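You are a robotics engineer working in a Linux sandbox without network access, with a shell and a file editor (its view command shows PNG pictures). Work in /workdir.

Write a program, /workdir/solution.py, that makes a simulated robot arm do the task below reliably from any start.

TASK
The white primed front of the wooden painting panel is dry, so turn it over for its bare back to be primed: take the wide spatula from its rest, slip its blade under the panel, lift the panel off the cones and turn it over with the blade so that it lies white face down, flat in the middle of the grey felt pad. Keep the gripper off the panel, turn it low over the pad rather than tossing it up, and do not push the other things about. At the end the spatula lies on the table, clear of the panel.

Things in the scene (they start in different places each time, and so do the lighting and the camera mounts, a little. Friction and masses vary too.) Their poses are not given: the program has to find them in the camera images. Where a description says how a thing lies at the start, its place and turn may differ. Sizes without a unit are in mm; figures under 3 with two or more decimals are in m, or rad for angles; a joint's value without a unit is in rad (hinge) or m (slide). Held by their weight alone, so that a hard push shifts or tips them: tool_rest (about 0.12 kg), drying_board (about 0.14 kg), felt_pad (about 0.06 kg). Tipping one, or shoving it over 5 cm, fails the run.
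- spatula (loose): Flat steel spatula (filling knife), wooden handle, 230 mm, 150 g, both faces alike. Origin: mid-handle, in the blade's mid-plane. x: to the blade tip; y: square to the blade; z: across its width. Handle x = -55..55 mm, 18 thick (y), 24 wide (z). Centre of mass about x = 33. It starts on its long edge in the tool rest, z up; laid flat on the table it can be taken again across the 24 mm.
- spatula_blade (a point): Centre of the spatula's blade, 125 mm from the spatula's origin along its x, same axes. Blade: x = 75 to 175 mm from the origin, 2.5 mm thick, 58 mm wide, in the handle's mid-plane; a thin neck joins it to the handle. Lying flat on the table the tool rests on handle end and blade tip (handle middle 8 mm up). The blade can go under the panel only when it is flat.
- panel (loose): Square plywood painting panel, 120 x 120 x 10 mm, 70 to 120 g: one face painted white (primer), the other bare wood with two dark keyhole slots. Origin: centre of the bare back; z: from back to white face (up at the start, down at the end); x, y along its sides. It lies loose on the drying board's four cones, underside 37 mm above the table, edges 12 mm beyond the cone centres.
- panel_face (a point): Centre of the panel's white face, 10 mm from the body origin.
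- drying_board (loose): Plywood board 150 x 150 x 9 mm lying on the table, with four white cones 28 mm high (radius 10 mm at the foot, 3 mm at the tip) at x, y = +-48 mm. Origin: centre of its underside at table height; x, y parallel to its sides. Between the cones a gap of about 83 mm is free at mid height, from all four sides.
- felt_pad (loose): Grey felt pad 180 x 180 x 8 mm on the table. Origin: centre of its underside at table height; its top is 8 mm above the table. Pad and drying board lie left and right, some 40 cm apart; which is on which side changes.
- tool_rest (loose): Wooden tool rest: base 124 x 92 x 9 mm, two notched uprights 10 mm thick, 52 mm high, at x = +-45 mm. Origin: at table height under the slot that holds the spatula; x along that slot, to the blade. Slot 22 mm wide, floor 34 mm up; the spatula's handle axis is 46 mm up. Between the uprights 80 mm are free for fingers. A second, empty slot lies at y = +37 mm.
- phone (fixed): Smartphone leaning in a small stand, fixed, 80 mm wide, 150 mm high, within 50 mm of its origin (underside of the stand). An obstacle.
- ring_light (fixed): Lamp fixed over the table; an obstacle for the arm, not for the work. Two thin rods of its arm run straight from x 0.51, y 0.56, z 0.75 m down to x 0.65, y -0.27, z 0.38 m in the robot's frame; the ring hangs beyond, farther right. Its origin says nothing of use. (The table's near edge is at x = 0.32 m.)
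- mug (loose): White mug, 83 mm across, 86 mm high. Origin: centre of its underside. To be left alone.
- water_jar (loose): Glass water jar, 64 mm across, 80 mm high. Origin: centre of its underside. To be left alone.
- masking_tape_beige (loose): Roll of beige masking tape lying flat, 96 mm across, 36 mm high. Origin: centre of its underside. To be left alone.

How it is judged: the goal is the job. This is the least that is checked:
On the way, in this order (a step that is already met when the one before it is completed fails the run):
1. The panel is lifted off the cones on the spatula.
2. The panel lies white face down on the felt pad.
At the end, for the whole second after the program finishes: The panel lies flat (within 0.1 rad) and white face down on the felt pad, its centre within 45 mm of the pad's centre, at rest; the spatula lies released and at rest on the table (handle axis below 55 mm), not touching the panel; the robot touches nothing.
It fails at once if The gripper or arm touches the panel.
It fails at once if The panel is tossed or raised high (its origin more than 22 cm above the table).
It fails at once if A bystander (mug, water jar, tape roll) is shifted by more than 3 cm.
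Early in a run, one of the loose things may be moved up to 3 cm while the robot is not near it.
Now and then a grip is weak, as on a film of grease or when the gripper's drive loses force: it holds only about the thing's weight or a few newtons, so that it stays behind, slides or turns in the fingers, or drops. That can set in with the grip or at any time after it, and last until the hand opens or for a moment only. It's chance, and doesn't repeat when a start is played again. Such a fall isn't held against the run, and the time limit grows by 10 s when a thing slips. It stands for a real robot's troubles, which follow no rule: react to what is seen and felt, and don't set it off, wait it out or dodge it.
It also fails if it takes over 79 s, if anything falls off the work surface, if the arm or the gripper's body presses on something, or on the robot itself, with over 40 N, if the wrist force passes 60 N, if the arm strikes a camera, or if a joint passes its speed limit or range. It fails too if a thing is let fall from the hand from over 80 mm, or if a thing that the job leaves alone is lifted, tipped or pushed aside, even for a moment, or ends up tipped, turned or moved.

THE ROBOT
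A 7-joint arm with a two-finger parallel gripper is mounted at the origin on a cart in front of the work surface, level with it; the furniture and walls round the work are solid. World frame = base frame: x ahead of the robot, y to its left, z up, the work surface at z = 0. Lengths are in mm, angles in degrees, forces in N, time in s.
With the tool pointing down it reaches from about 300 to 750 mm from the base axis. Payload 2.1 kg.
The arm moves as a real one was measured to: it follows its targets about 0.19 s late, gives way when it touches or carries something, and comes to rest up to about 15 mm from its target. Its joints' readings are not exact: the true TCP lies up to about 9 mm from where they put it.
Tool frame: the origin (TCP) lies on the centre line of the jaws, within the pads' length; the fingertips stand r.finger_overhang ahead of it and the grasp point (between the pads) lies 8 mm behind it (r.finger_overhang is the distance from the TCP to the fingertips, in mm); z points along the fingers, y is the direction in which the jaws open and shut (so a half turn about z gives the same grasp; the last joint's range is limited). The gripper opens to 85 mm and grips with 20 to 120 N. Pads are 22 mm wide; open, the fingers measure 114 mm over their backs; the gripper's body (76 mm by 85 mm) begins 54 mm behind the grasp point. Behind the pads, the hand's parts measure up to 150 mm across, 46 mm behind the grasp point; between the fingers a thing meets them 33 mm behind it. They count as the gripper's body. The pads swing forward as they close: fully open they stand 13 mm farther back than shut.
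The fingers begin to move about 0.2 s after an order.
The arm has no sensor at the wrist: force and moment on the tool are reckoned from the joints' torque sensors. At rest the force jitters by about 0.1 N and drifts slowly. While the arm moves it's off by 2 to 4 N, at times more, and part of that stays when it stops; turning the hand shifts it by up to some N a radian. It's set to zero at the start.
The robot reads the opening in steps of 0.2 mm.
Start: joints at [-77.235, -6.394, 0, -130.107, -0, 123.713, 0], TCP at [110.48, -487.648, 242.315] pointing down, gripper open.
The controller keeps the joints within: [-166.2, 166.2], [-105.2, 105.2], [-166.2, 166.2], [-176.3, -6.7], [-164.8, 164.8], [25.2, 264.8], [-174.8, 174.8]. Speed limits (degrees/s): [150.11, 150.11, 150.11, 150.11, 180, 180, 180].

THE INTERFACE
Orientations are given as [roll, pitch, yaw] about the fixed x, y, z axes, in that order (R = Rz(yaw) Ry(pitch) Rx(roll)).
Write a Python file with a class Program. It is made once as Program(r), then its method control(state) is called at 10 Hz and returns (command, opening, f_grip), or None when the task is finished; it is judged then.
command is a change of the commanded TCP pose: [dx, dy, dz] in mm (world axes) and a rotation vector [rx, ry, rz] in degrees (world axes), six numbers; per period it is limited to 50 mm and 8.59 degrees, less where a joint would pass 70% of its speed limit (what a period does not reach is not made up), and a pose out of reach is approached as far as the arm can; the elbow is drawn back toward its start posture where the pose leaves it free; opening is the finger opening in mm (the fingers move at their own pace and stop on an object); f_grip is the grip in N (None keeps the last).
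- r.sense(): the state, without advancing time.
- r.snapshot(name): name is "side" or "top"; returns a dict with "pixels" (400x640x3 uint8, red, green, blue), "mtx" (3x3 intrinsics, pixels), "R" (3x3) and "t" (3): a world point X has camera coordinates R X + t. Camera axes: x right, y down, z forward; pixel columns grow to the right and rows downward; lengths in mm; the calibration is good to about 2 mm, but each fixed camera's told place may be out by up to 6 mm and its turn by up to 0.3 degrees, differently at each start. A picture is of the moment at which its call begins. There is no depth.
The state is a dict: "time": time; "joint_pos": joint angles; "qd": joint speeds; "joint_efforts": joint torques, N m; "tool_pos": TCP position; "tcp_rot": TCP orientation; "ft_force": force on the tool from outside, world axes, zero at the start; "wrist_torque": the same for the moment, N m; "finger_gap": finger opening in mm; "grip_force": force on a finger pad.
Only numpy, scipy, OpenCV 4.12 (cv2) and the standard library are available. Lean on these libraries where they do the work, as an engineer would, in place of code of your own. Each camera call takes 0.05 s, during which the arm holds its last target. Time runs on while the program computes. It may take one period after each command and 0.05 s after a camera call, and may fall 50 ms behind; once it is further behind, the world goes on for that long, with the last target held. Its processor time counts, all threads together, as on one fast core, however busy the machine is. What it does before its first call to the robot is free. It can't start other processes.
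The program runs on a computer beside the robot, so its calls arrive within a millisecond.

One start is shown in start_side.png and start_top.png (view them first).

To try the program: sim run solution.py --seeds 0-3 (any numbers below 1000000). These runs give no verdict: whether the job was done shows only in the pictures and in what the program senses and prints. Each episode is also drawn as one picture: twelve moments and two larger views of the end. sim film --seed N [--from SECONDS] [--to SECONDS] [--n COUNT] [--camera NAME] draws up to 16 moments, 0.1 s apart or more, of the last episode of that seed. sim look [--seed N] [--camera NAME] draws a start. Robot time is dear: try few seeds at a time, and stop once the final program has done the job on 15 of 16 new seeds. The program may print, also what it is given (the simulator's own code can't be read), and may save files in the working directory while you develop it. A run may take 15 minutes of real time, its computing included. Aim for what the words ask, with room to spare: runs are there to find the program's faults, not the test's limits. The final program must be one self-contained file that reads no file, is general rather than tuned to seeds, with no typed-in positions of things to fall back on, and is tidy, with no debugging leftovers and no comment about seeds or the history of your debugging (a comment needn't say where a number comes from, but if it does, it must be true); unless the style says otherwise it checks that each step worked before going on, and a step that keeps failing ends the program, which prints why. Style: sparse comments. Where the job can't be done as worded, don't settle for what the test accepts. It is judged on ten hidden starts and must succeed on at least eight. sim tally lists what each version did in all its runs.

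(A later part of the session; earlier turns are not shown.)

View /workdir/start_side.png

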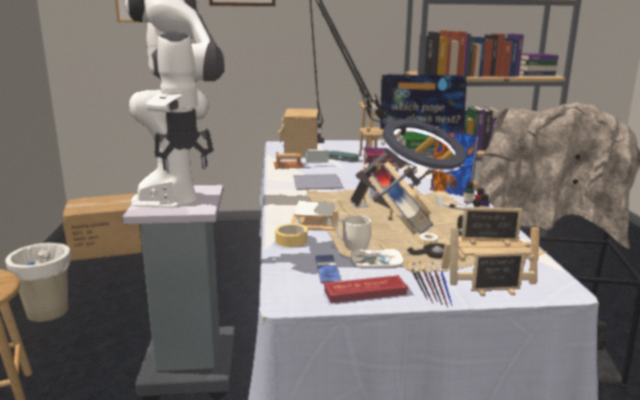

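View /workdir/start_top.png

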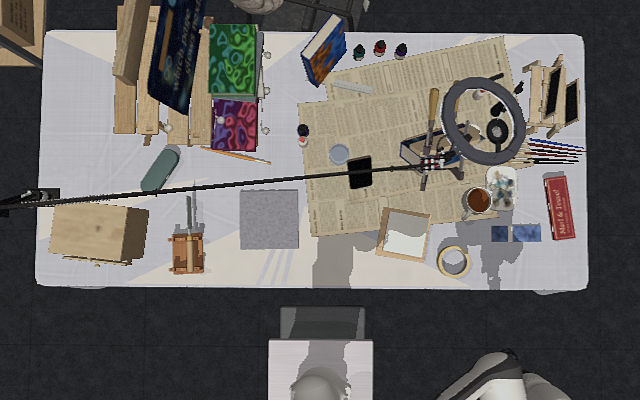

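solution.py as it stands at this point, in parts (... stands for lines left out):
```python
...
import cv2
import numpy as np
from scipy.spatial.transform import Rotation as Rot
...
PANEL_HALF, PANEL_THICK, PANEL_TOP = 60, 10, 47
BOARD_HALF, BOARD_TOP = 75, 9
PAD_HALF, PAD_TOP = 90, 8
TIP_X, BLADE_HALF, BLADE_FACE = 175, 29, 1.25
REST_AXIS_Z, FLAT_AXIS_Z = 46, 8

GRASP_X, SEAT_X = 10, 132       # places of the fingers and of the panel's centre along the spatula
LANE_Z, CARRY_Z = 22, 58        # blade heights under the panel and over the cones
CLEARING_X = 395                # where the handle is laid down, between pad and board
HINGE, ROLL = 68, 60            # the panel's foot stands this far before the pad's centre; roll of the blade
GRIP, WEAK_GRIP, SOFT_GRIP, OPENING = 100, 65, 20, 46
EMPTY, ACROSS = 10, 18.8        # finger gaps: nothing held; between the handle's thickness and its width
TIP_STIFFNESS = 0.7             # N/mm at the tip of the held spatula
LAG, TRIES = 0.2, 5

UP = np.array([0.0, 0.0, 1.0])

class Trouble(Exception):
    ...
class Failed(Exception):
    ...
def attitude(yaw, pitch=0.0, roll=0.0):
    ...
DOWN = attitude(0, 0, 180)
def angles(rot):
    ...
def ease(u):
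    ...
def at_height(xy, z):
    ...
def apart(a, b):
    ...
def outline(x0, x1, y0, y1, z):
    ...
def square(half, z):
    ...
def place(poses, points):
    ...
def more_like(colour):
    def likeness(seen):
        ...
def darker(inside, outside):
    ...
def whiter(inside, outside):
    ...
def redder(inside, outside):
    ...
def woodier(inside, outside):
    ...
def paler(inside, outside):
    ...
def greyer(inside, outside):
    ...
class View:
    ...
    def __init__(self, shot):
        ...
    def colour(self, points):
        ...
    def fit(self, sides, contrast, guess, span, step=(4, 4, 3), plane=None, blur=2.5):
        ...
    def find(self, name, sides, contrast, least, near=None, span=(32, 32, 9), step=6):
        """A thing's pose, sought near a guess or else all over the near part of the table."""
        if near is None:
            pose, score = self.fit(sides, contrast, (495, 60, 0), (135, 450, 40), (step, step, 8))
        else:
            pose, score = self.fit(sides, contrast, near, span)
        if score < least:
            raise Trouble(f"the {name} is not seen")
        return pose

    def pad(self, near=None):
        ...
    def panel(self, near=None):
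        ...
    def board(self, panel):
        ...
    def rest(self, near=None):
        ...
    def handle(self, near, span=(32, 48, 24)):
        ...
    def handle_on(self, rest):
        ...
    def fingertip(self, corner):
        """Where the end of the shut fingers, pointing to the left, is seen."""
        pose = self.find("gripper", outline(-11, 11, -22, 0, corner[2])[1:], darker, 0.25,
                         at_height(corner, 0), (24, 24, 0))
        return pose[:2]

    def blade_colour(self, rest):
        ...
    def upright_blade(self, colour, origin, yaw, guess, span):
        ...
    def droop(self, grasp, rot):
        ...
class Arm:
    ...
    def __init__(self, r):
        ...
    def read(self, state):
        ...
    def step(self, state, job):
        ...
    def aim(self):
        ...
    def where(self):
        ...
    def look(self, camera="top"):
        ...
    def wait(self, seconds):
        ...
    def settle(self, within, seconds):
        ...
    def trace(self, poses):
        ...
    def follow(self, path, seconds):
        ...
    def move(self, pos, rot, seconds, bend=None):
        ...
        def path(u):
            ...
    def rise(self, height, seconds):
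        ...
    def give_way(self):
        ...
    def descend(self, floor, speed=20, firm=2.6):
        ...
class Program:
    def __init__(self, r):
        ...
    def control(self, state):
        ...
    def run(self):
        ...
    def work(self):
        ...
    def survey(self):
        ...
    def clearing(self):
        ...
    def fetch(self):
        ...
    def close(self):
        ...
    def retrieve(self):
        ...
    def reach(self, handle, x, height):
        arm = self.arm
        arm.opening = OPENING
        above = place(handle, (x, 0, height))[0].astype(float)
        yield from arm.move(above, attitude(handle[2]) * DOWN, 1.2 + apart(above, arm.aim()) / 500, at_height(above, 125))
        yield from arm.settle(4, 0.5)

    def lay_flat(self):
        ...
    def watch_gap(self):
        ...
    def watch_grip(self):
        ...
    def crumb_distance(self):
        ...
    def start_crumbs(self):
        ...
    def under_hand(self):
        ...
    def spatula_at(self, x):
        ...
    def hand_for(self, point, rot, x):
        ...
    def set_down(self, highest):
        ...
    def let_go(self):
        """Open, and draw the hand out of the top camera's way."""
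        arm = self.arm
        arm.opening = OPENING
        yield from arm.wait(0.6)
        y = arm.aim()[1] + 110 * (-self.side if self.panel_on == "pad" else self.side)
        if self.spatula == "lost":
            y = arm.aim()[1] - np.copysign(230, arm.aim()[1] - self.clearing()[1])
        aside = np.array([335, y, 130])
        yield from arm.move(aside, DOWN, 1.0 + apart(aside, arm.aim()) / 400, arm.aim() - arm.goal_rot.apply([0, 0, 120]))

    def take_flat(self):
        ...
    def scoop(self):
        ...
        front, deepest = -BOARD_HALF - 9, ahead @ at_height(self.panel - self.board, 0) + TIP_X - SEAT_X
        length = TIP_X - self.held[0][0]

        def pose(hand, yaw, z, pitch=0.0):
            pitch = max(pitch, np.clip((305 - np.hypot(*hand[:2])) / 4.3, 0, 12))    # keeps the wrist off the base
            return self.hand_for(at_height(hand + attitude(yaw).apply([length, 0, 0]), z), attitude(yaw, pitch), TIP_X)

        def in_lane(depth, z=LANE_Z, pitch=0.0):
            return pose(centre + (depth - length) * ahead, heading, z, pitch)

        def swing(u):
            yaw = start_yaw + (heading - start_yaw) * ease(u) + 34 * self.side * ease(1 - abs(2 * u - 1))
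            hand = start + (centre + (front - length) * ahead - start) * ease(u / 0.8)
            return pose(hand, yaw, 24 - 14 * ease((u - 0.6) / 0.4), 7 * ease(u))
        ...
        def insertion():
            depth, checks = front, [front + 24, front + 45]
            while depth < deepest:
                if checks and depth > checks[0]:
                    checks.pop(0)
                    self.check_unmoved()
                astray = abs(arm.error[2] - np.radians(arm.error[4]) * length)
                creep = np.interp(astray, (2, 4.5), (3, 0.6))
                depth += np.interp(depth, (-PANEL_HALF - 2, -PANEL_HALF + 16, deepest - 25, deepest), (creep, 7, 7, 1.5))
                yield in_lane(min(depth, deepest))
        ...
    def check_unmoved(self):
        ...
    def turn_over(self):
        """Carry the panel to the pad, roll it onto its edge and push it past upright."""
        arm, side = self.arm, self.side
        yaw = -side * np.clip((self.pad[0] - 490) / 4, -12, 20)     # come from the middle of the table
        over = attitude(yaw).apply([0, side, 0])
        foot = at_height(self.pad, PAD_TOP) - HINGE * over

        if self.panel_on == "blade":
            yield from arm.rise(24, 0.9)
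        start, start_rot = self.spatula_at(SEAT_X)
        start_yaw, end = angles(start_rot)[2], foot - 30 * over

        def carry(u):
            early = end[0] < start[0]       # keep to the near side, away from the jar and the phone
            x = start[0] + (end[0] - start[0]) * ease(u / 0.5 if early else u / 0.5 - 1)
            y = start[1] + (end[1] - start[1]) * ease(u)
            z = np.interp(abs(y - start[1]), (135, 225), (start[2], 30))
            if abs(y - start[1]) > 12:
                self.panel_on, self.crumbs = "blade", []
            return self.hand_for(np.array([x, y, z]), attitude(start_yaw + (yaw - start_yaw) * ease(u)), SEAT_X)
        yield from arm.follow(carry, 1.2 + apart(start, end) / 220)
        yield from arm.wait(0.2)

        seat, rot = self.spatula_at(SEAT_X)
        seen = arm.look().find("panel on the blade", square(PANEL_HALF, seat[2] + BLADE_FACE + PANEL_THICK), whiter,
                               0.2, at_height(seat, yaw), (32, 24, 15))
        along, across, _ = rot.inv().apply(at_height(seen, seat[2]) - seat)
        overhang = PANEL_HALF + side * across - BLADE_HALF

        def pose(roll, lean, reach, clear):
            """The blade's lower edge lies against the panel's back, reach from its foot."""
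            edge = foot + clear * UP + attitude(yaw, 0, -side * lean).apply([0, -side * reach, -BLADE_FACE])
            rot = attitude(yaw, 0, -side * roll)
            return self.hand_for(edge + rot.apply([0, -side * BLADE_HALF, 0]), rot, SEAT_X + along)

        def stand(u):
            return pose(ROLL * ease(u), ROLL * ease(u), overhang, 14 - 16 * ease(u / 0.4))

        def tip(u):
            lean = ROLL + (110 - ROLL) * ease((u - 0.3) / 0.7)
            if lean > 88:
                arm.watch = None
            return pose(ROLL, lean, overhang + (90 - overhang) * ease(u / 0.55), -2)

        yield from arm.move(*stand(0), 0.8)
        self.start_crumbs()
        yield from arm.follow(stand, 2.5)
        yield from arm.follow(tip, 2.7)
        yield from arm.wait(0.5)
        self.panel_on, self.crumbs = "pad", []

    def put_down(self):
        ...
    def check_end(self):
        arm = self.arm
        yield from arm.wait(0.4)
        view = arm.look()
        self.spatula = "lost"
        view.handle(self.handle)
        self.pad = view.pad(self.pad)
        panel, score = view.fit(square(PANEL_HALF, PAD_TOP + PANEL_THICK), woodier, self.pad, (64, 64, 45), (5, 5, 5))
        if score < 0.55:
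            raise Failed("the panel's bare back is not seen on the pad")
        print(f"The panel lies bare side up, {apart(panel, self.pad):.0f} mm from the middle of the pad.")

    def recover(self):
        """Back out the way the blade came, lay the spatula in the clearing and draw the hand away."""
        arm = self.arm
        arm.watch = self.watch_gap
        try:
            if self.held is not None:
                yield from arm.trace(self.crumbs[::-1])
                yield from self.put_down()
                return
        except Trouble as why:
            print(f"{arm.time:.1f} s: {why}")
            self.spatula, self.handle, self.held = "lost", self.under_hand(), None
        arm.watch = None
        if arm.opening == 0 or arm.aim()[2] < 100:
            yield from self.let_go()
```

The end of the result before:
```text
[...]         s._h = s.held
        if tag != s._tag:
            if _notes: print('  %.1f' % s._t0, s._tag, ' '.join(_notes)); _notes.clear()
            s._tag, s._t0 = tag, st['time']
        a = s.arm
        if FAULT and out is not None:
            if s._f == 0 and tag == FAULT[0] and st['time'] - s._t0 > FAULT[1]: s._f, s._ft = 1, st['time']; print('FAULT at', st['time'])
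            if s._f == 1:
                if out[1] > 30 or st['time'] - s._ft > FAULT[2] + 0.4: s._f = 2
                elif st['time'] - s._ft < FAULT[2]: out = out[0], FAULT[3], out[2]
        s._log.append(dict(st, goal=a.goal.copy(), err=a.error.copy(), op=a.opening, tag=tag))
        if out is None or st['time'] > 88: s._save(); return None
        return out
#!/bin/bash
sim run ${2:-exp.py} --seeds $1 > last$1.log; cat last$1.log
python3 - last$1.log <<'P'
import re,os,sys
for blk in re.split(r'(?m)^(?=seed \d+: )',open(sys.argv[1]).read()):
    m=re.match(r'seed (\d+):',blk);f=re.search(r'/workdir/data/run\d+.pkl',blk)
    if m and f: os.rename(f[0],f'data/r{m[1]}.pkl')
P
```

```bash
cd /workdir && cp solution.py sol_prev.py && python3 - <<'P'
s=open('solution.py').read()
def rep(a,b):
    global s
    assert s.count(a)==1,a
    s=s.replace(a,b)
rep("""CLEARING_X = 395                # where the handle is laid down, between pad and board
""","""CLEARING_X = 395                # where the handle is laid down, between pad and board
NEAREST = 320                   # an upright hand any nearer the base folds the elbow almost to its limit
""")
rep("np.clip((305 - np.hypot(*hand[:2])) / 4.3, 0, 12))    # keeps the wrist off the base","np.clip((NEAREST - np.hypot(*hand[:2])) / 4.3, 0, 15))")
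rep("""        def in_lane(depth, z=LANE_Z, pitch=0.0):
            return pose(centre + (depth - length) * ahead, heading, z, pitch)""","""        def in_lane(depth):
            return pose(centre + (depth - length) * ahead, heading, LANE_Z)""")
rep("""                depth += np.interp(depth, (-PANEL_HALF - 2, -PANEL_HALF + 16, deepest - 25, deepest), (creep, 7, 7, 1.5))
""","""                depth += np.interp(depth, (-PANEL_HALF - 2, 16 - PANEL_HALF, deepest - 25, deepest), (creep, 7, 7, 1.5))
""")
rep("""        yield from arm.move(above, attitude(handle[2]) * DOWN, 1.2 + apart(above, arm.aim()) / 500, at_height(above, 125))
""","""        seconds = 1.2 + apart(above, arm.aim()) / 500
        yield from arm.move(above, attitude(handle[2]) * DOWN, seconds, at_height(above, 125))
""")
rep("""        yield from arm.move(aside, DOWN, 1.0 + apart(aside, arm.aim()) / 400, arm.aim() - arm.goal_rot.apply([0, 0, 120]))
""","""        behind = arm.aim() - arm.goal_rot.apply([0, 0, 120])
        yield from arm.move(aside, DOWN, 1.0 + apart(aside, arm.aim()) / 400, behind)
""")
rep("""            return self.hand_for(np.array([x, y, z]), attitude(start_yaw + (yaw - start_yaw) * ease(u)), SEAT_X)
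""","""            pos, rot = self.hand_for(np.array([x, y, z]), attitude(start_yaw + (yaw - start_yaw) * ease(u)), SEAT_X)
            pos[0] = max(pos[0], np.sqrt(max(NEAREST ** 2 - pos[1] ** 2, 0)))
            return pos, rot
""")
rep("""        overhang = PANEL_HALF + side * across - BLADE_HALF
""","""        if abs(across) > BLADE_HALF - 3:
            raise Failed("the panel does not sit on the blade")
        jut = PANEL_HALF + side * across - BLADE_HALF
""")
rep("ROLL * ease(u), overhang, 14","ROLL * ease(u), jut, 14")
rep("overhang + (90 - overhang) * ease","jut + (90 - jut) * ease")
rep("darker, 0.25,","darker, 0.2,")
rep("(495, 60, 0), (135, 450, 40)","(505, 60, 0), (150, 450, 40)")
rep("""        print(f"The panel lies bare side up, {apart(panel, self.pad):.0f} mm from the middle of the pad.")
""","""        off = apart(panel, self.pad)
        if off > 45:
            raise Failed(f"the panel came to lie {off:.0f} mm from the middle of the pad")
        print(f"The panel lies bare side up, {off:.0f} mm from the middle of the pad.")
""")
rep("""        if arm.opening == 0 or arm.aim()[2] < 100:
            yield from self.let_go()
""","""        if arm.opening == 0 and arm.gap > EMPTY and arm.where()[2] > 85:
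            yield from self.set_down(32)
        elif self.spatula == "lost":
            yield from self.let_go()
""")
open('solution.py','w').write(s)
P
awk 'length>120{print FILENAME": "FNR}' solution.py; python3 -m pyflakes solution.py 2>&1 | head; sim tally | tail -20
```

```text
versions 1-3: 23 runs
version 4, exp.py: 1 runs, on seeds 4; peak wrist force 12 N, highest fall 3 mm, largest shift of a thing to be left alone 3 mm
version 5, exp.py: 1 runs, on seeds 4; peak wrist force 12 N, highest fall 0 mm, largest shift of a thing to be left alone 2 mm
version 6, exp.py: 1 runs, on seeds 4; peak wrist force 42 N, highest fall 25 mm, largest shift of a thing to be left alone 1 mm
version 7, exp.py: 4 runs, on seeds 0-3; peak wrist force 13 N, highest fall 25 mm, largest shift of a thing to be left alone 1 mm
version 8, exp.py: 4 runs, on seeds 11-14; peak wrist force 36 N, highest fall 28 mm, largest shift of a thing to be left alone 2 mm
version 9, exp_14.py: 1 runs, on seeds 14; peak wrist force 8 N, highest fall 35 mm, largest shift of a thing to be left alone 1 mm
version 10, exp_5.py: 1 runs, on seeds 5; peak wrist force 12 N, highest fall 79 mm, largest shift of a thing to be left alone 0 mm
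version 11, exp_12.py: 1 runs, on seeds 12; peak wrist force 10 N, highest fall 17 mm, largest shift of a thing to be left alone 1 mm
version 12, exp_7.py: 1 runs, on seeds 7; peak wrist force 8 N, highest fall 0 mm, largest shift of a thing to be left alone 3 mm
version 13, exp_14.py: 1 runs, on seeds 14; peak wrist force 17 N, highest fall 36 mm, largest shift of a thing to be left alone 0 mm
version 14, exp_7.py: 1 runs, on seeds 7; peak wrist force 8 N, highest fall 27 mm, largest shift of a thing to be left alone 0 mm
version 15, exp_9.py: 1 runs, on seeds 9; peak wrist force 11 N, highest fall 28 mm, largest shift of a thing to be left alone 0 mm
The program as it stands hasn't run.
```

```bash
cd /workdir && python3 - <<'P'
s=open('solution.py').read()
a="""            yield from self.set_down(32)
        elif self.spatula == "lost":
"""
assert s.count(a)==1
s=s.replace(a,"""            yield from self.set_down(32)
            self.spatula = "lost"
        elif self.spatula != "flat":
""")
open('solution.py','w').write(s)
P
sim run solution.py --seeds 300-303
```

```text
seed 300: ran (53.43 s, 0.23 s of it while the program computed)
  peaks (forces smoothed over 0.04 s; joint_speed as a share of its limit): {'wrist_N': 11.16, 'joint_speed': 0.44}
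  printed:
    8.3 s: the grip is weak; taking hold again
    The panel lies bare side up, 3 mm from the middle of the pad.
seed 301: ran (52.53 s, 0.23 s of it while the program computed)
  peaks (forces smoothed over 0.04 s; joint_speed as a share of its limit): {'wrist_N': 11.06, 'joint_speed': 0.45}
  printed:
    The panel lies bare side up, 4 mm from the middle of the pad.
seed 302: ran (52.63 s, 0.28 s of it while the program computed)
  peaks (forces smoothed over 0.04 s; joint_speed as a share of its limit): {'wrist_N': 9.15, 'joint_speed': 0.45}
  printed:
    The panel lies bare side up, 7 mm from the middle of the pad.
seed 303: ran (53.13 s, 0.23 s of it while the program computed)
  peaks (forces smoothed over 0.04 s; joint_speed as a share of its limit): {'wrist_N': 10.15, 'joint_speed': 0.43}
  printed:
    8.3 s: the grip is weak; taking hold again
    The panel lies bare side up, 4 mm from the middle of the pad.
seed 300 drawn, picture: /workdir/pics/film_45_300.png
seed 301 drawn, picture: /workdir/pics/film_45_301.png
seed 302 drawn, picture: /workdir/pics/film_45_302.png
seed 303 drawn, picture: /workdir/pics/film_45_303.png
4 run
```

View /workdir/pics/film_45_300.png

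View /workdir/pics/film_45_301.png

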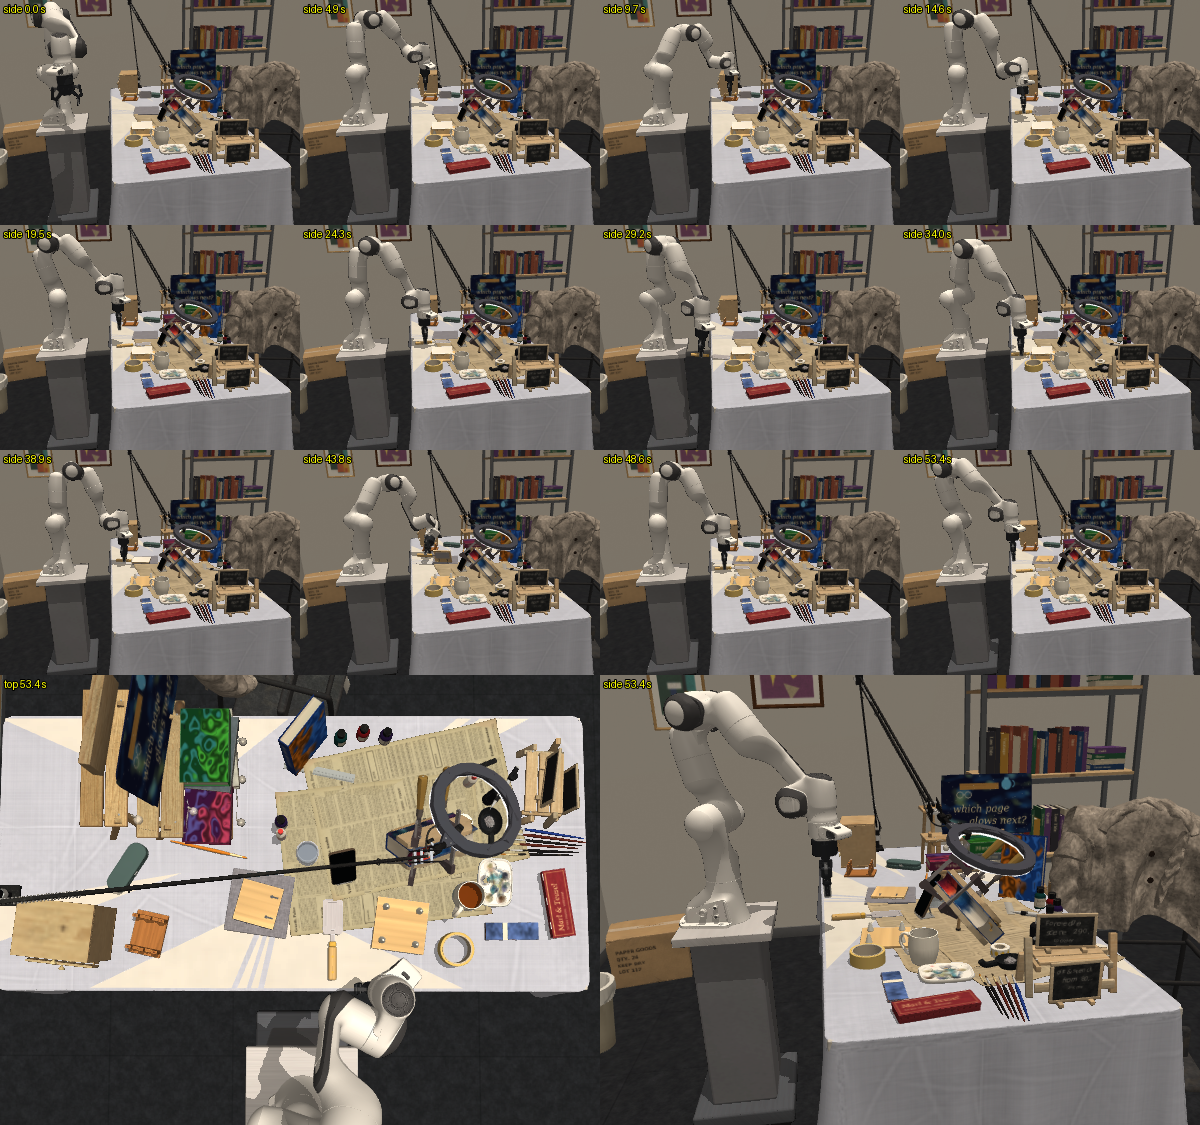

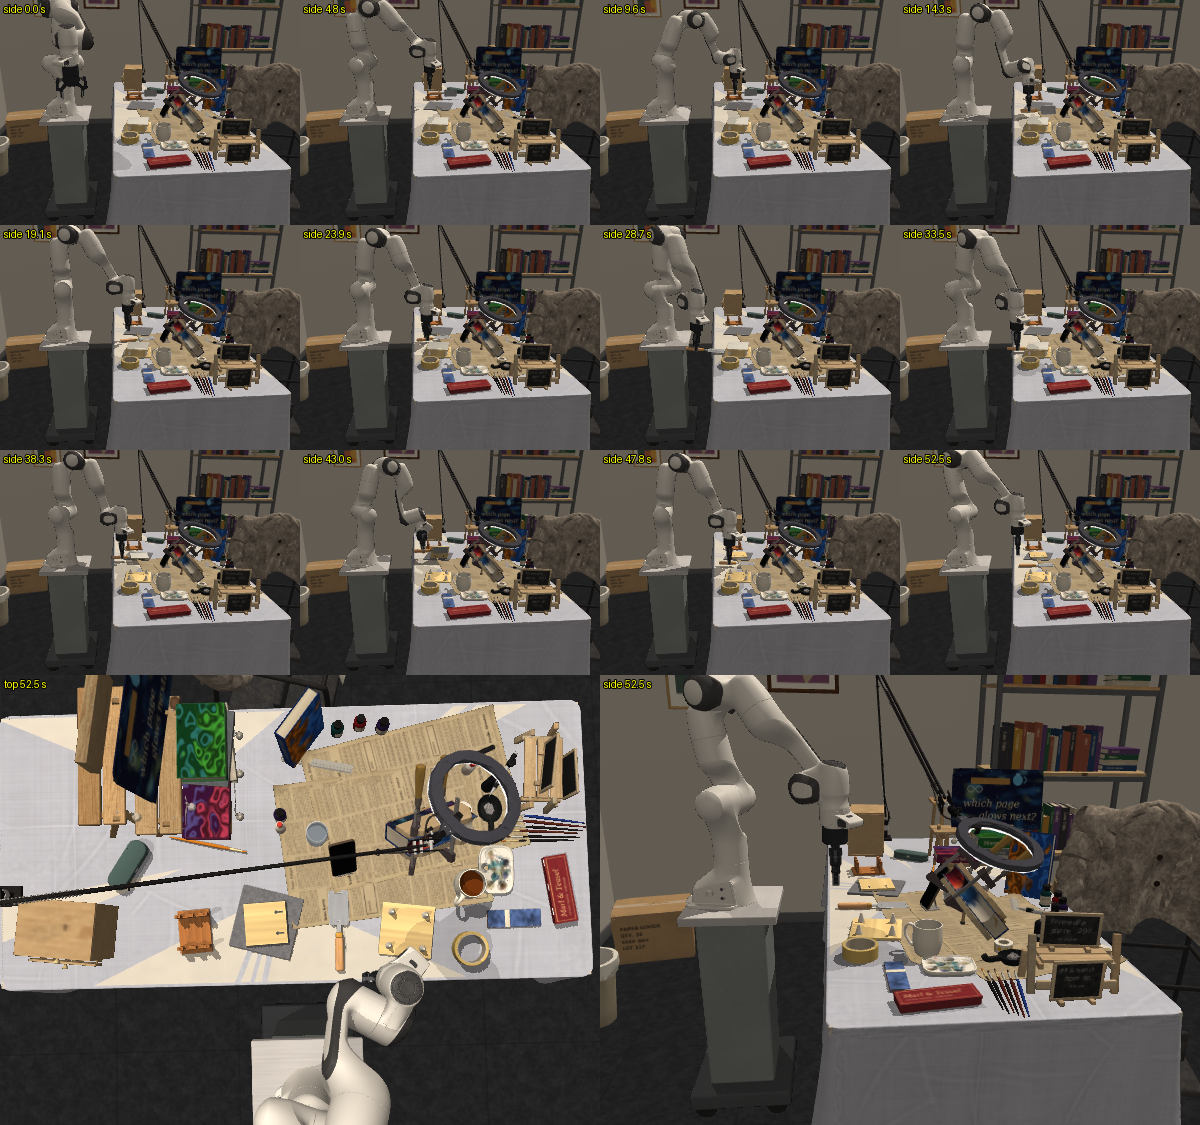

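```bash
cd /workdir && sim run solution.py --seeds 304-307
```

```text
seed 304: ran (52.34 s, 0.24 s of it while the program computed)
  peaks (forces smoothed over 0.04 s; joint_speed as a share of its limit): {'wrist_N': 9.8, 'joint_speed': 0.48}
  printed:
    The panel lies bare side up, 8 mm from the middle of the pad.
seed 305: ran (53.2 s, 0.25 s of it while the program computed)
  peaks (forces smoothed over 0.04 s; joint_speed as a share of its limit): {'wrist_N': 11.25, 'joint_speed': 0.41}
  printed:
    The panel lies bare side up, 11 mm from the middle of the pad.
seed 306: ran (52.24 s, 0.24 s of it while the program computed)
  peaks (forces smoothed over 0.04 s; joint_speed as a share of its limit): {'wrist_N': 14.96, 'joint_speed': 0.42}
  printed:
    The panel lies bare side up, 3 mm from the middle of the pad.
seed 307: ran (54.14 s, 0.24 s of it while the program computed)
  peaks (forces smoothed over 0.04 s; joint_speed as a share of its limit): {'wrist_N': 10.67, 'joint_speed': 0.38}
  printed:
    9.1 s: the grip is weak; taking hold again
    The panel lies bare side up, 15 mm from the middle of the pad.
seed 304 drawn, picture: /workdir/pics/film_49_304.png
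seed 305 drawn, picture: /workdir/pics/film_49_305.png
seed 306 drawn, picture: /workdir/pics/film_49_306.png
seed 307 drawn, picture: /workdir/pics/film_49_307.png
4 run
```

```bash
cd /workdir && sim run solution.py --seeds 308-311
```

```text
seed 308: ran (52.57 s, 0.27 s of it while the program computed)
  peaks (forces smoothed over 0.04 s; joint_speed as a share of its limit): {'wrist_N': 11.26, 'joint_speed': 0.44}
  printed:
    The panel lies bare side up, 6 mm from the middle of the pad.
seed 309: ran (51.48 s, 0.23 s of it while the program computed)
  peaks (forces smoothed over 0.04 s; joint_speed as a share of its limit): {'wrist_N': 11.31, 'joint_speed': 0.43}
  printed:
    The panel lies bare side up, 7 mm from the middle of the pad.
seed 310: ran (51.98 s, 0.23 s of it while the program computed)
  peaks (forces smoothed over 0.04 s; joint_speed as a share of its limit): {'wrist_N': 8.95, 'joint_speed': 0.37}
  printed:
    The panel lies bare side up, 3 mm from the middle of the pad.
seed 311: ran (52.43 s, 0.23 s of it while the program computed)
  peaks (forces smoothed over 0.04 s; joint_speed as a share of its limit): {'wrist_N': 10.97, 'joint_speed': 0.44}
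  printed:
    The panel lies bare side up, 5 mm from the middle of the pad.
seed 308 drawn, picture: /workdir/pics/film_53_308.png
seed 309 drawn, picture: /workdir/pics/film_53_309.png
seed 310 drawn, picture: /workdir/pics/film_53_310.png
seed 311 drawn, picture: /workdir/pics/film_53_311.png
4 run
```

```bash
cd /workdir && sim run solution.py --seeds 312-315; sim tally | tail -3
```

```text
seed 312: stopped at 79.00 s: out of time (79.0 s, 0.13 s of it while the program computed)
  peaks (forces smoothed over 0.04 s; joint_speed as a share of its limit): {'wrist_N': 11.04, 'joint_speed': 0.54}
  printed:
    32.9 s: the blade pushed the panel
    57.3 s: the spatula turned in the fingers
seed 313: ran (52.59 s, 0.19 s of it while the program computed)
  peaks (forces smoothed over 0.04 s; joint_speed as a share of its limit): {'wrist_N': 11.2, 'joint_speed': 0.52}
  printed:
    The panel lies bare side up, 1 mm from the middle of the pad.
seed 314: ran (60.99 s, 0.19 s of it while the program computed)
  peaks (forces smoothed over 0.04 s; joint_speed as a share of its limit): {'wrist_N': 12.72, 'joint_speed': 0.41}
  printed:
    22.0 s: the grip went weak
    The panel lies bare side up, 6 mm from the middle of the pad.
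seed 315: ran (65.16 s, 0.21 s of it while the program computed)
  peaks (forces smoothed over 0.04 s; joint_speed as a share of its limit): {'wrist_N': 10.85, 'joint_speed': 0.47}
  printed:
    9.1 s: the grip is weak; taking hold again
    10.8 s: the grip is weak; taking hold again
    26.2 s: the grip went weak
    The panel lies bare side up, 2 mm from the middle of the pad.
seed 312 drawn, picture: /workdir/pics/film_57_312.png
seed 313 drawn, picture: /workdir/pics/film_57_313.png
seed 314 drawn, picture: /workdir/pics/film_57_314.png
seed 315 drawn, picture: /workdir/pics/film_57_315.png
4 run
version 14, exp_7.py: 1 runs, on seeds 7; peak wrist force 8 N, highest fall 27 mm, largest shift of a thing to be left alone 0 mm
version 15, exp_9.py: 1 runs, on seeds 9; peak wrist force 11 N, highest fall 28 mm, largest shift of a thing to be left alone 0 mm
version 16, solution.py as it stands: 16 runs, on seeds 300-315; peak wrist force 15 N, highest fall 27 mm, largest shift of a thing to be left alone 1 mm
```

```bash
cd /workdir && python3 - <<'P'
import cv2,glob,numpy as np
t=[]
for s in range(300,316):
    im=cv2.imread(glob.glob(f'pics/film_*_{s}.png')[0])[675+160:675+340,170:500]
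    im=cv2.resize(im,None,fx=1.2,fy=1.2,interpolation=cv2.INTER_CUBIC); cv2.putText(im,str(s),(4,20),0,0.7,(0,0,255),2); t.append(im)
cv2.imwrite('ends.png',np.vstack([np.hstack(t[i:i+4]) for i in range(0,16,4)]))
P
sim film --seed 312 --from 28 --to 35.5 --n 16 --camera top
```

View /workdir/ends.png

View /workdir/pics/film_57_312.png

```text
picture: /workdir/pics/part_3_312.png
```

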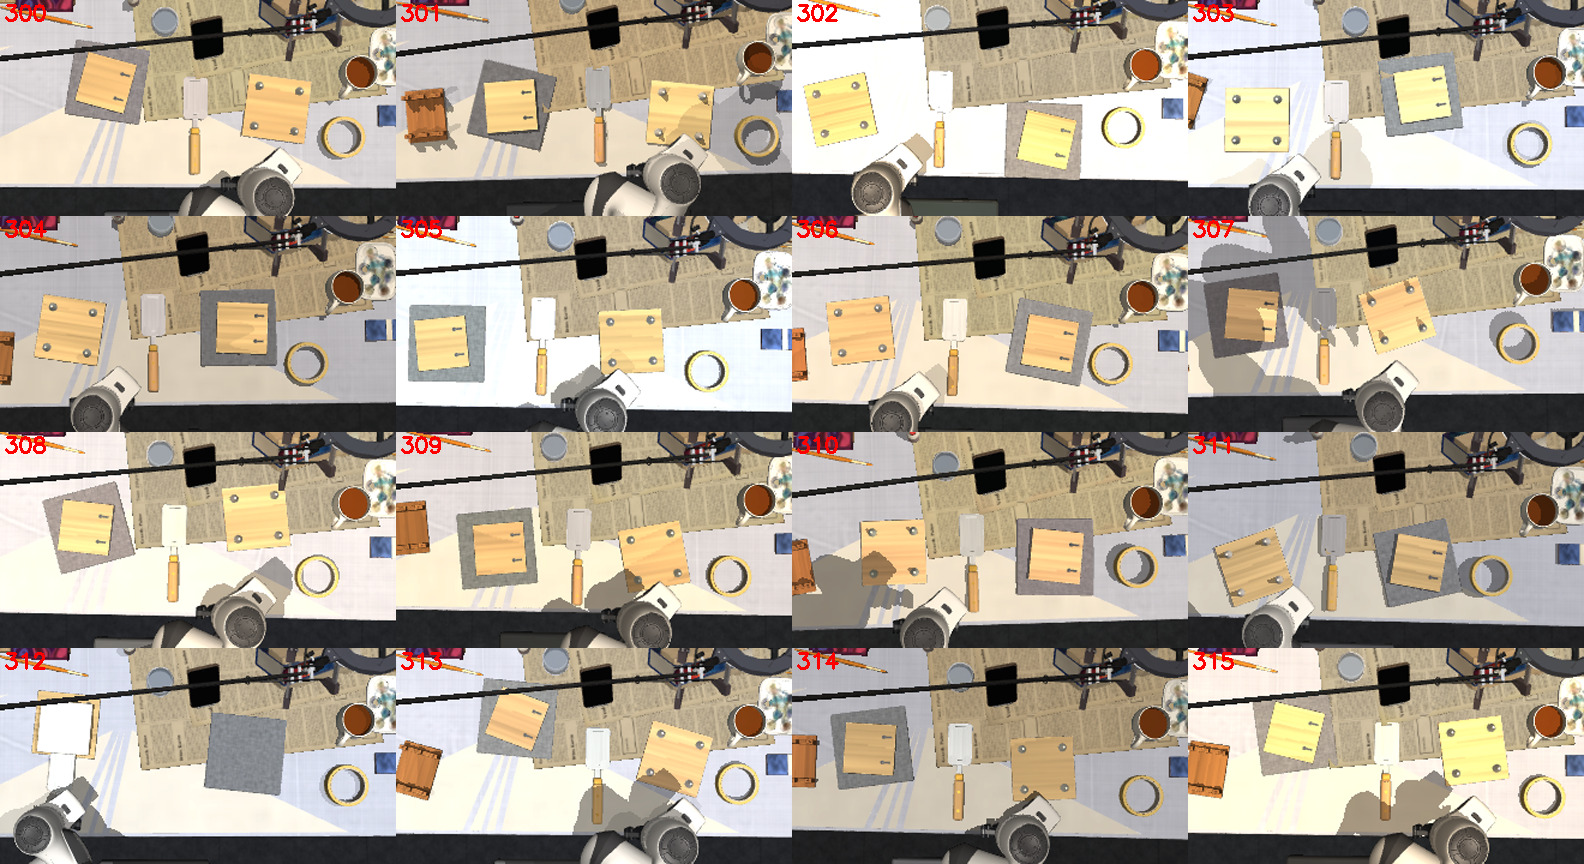

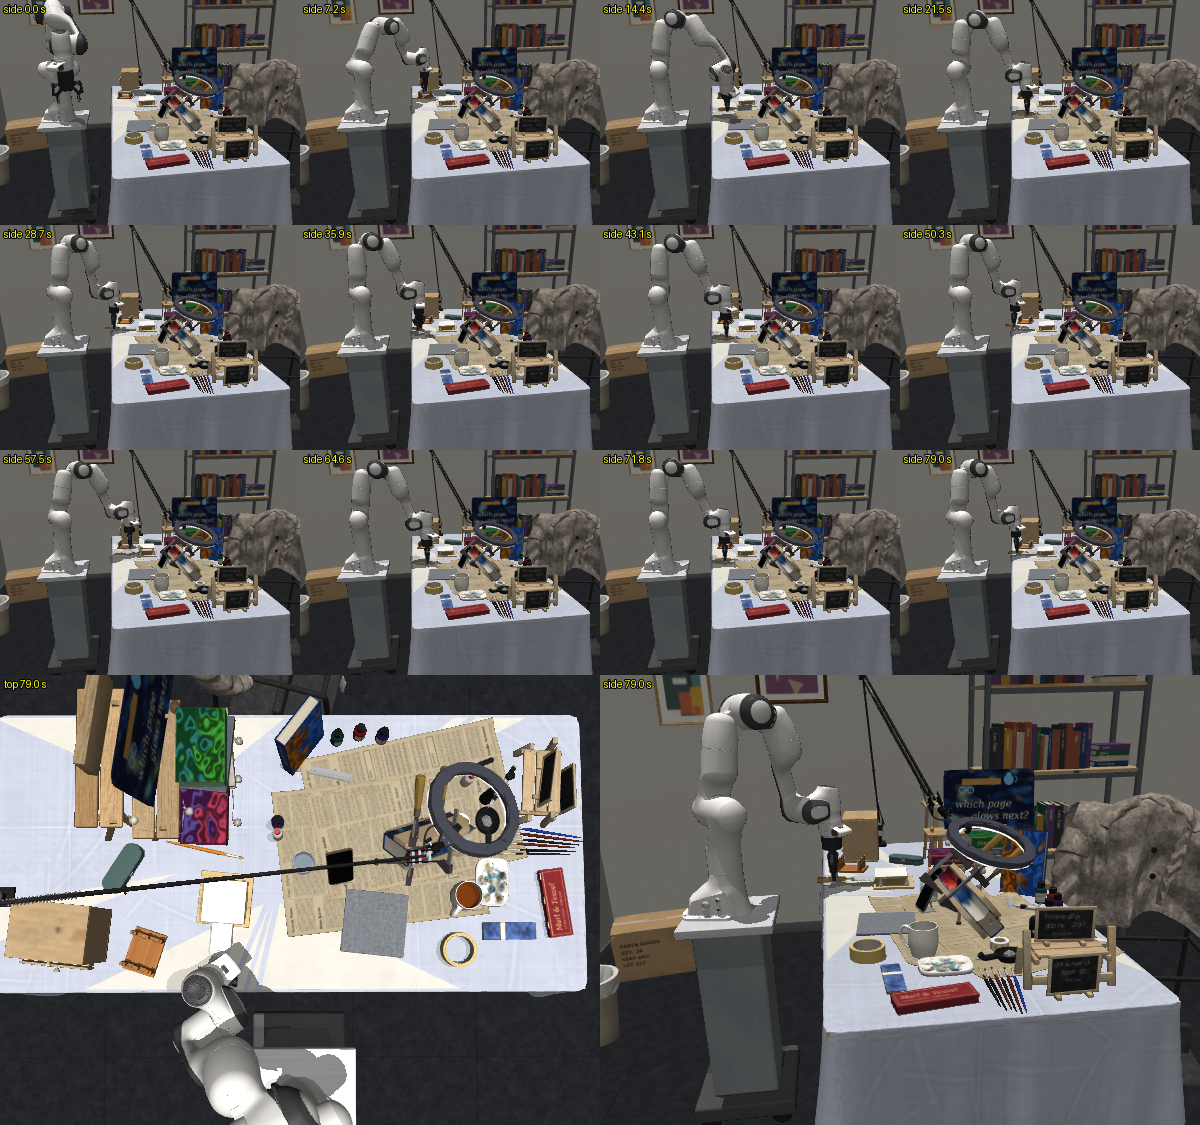

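View /workdir/pics/part_3_312.png

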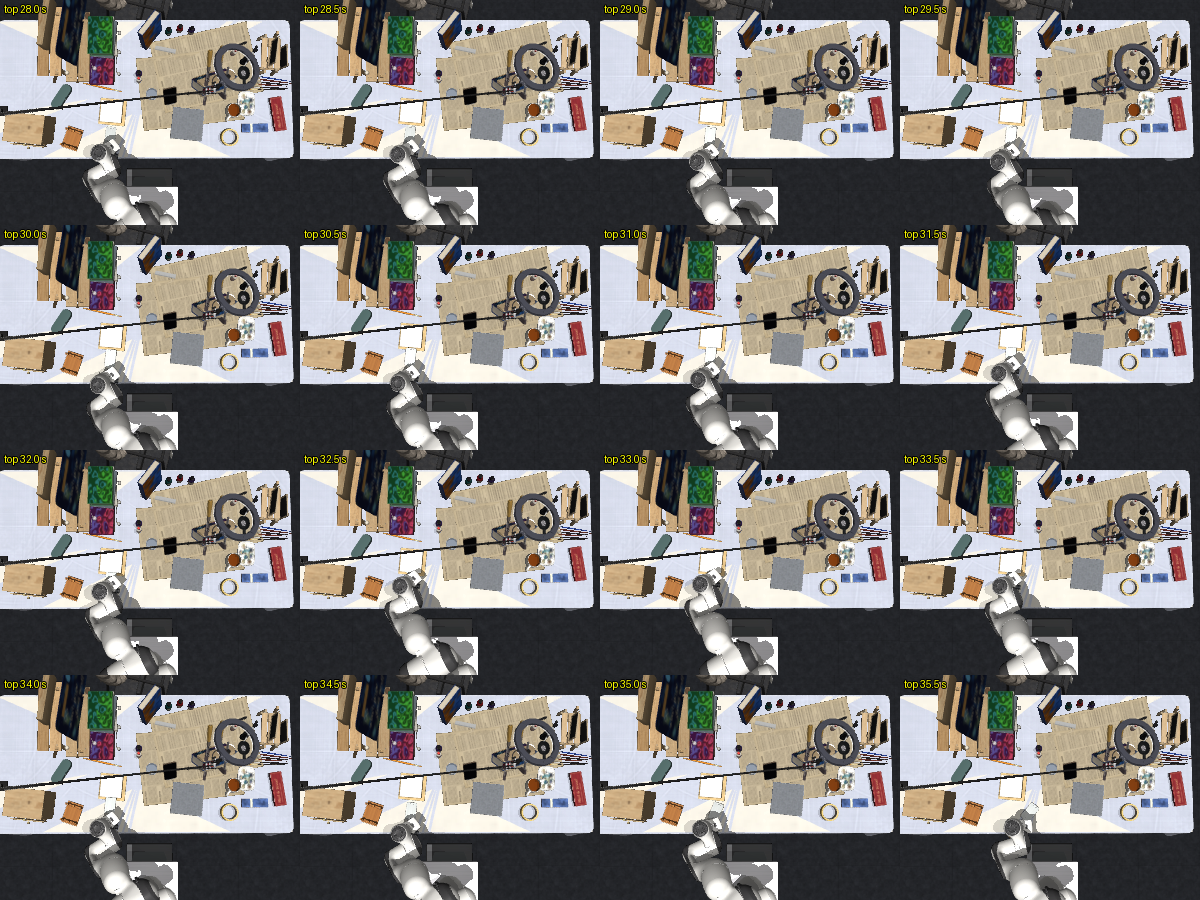

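```bash
cd /workdir && sim film --seed 312 --from 56.4 --to 57.6 --n 4 --camera side; grep -n "#" solution.py | cut -c1-140; grep -n "open(\|import\|seed" solution.py
```

```text
picture: /workdir/pics/part_4_312.png
19:GRASP_X, SEAT_X = 10, 132       # places of the fingers and of the panel's centre along the spatula
20:LANE_Z, CARRY_Z = 22, 58        # blade heights under the panel and over the cones
21:CLEARING_X = 395                # where the handle is laid down, between pad and board
22:NEAREST = 320                   # an upright hand any nearer the base folds the elbow almost to its limit
23:HINGE, ROLL = 68, 60            # the panel's foot stands this far before the pad's centre; roll of the blade
25:EMPTY, ACROSS = 10, 18.8        # finger gaps: nothing held; between the handle's thickness and its width
26:TIP_STIFFNESS = 0.7             # N/mm at the tip of the held spatula
83:# Contrasts between the Lab colours just inside and just outside an outline, from -1 to 1.
223:        self.offset = np.zeros(3)       # the arm's reading minus the place as seen and felt
242:        slack = np.repeat([1.0, 0.15], 3) * (speed < 2)     # no wind-up against the joints' friction
322:        self.handle = None      # about where the spatula was let go or lost
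323:        self.held = None        # the hand's position and attitude on the flat spatula
324:        self.side_shift = None  # how far things appear shifted in the side camera
325:        self.crumbs = []        # hand poses that lead back out of a tight place
456:            yield from arm.rise(8, 0.5)     # the blade is under the panel
475:        high = 110 if apart(spot, arm.aim()) < 200 else 150 if self.side > 0 else 185     # room for the blade to sag
499:        if 22 < roll < 42:      # neither camera sees the handle well
567:            arm.offset[2] = arm.pos[2] - (self.overhang - 2.7)      # half open, the pads stand a little back
638:        yaw = -side * np.clip((self.pad[0] - 490) / 4, -12, 20)     # come from the middle of the table
648:            early = end[0] < start[0]       # keep to the near side, away from the jar and the phone
7:import cv2
8:import numpy as np
9:from scipy.spatial.transform import Rotation as Rot
```

View /workdir/pics/part_4_312.png

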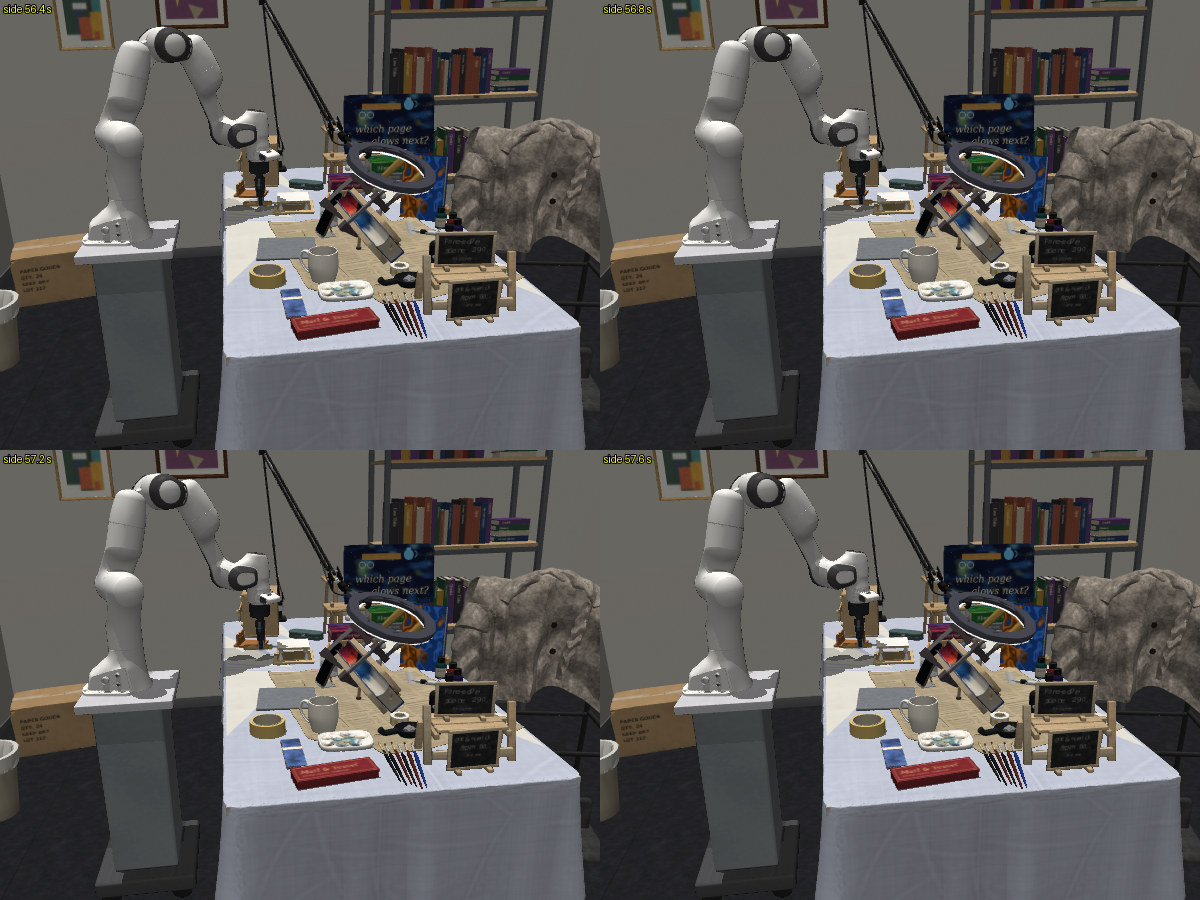

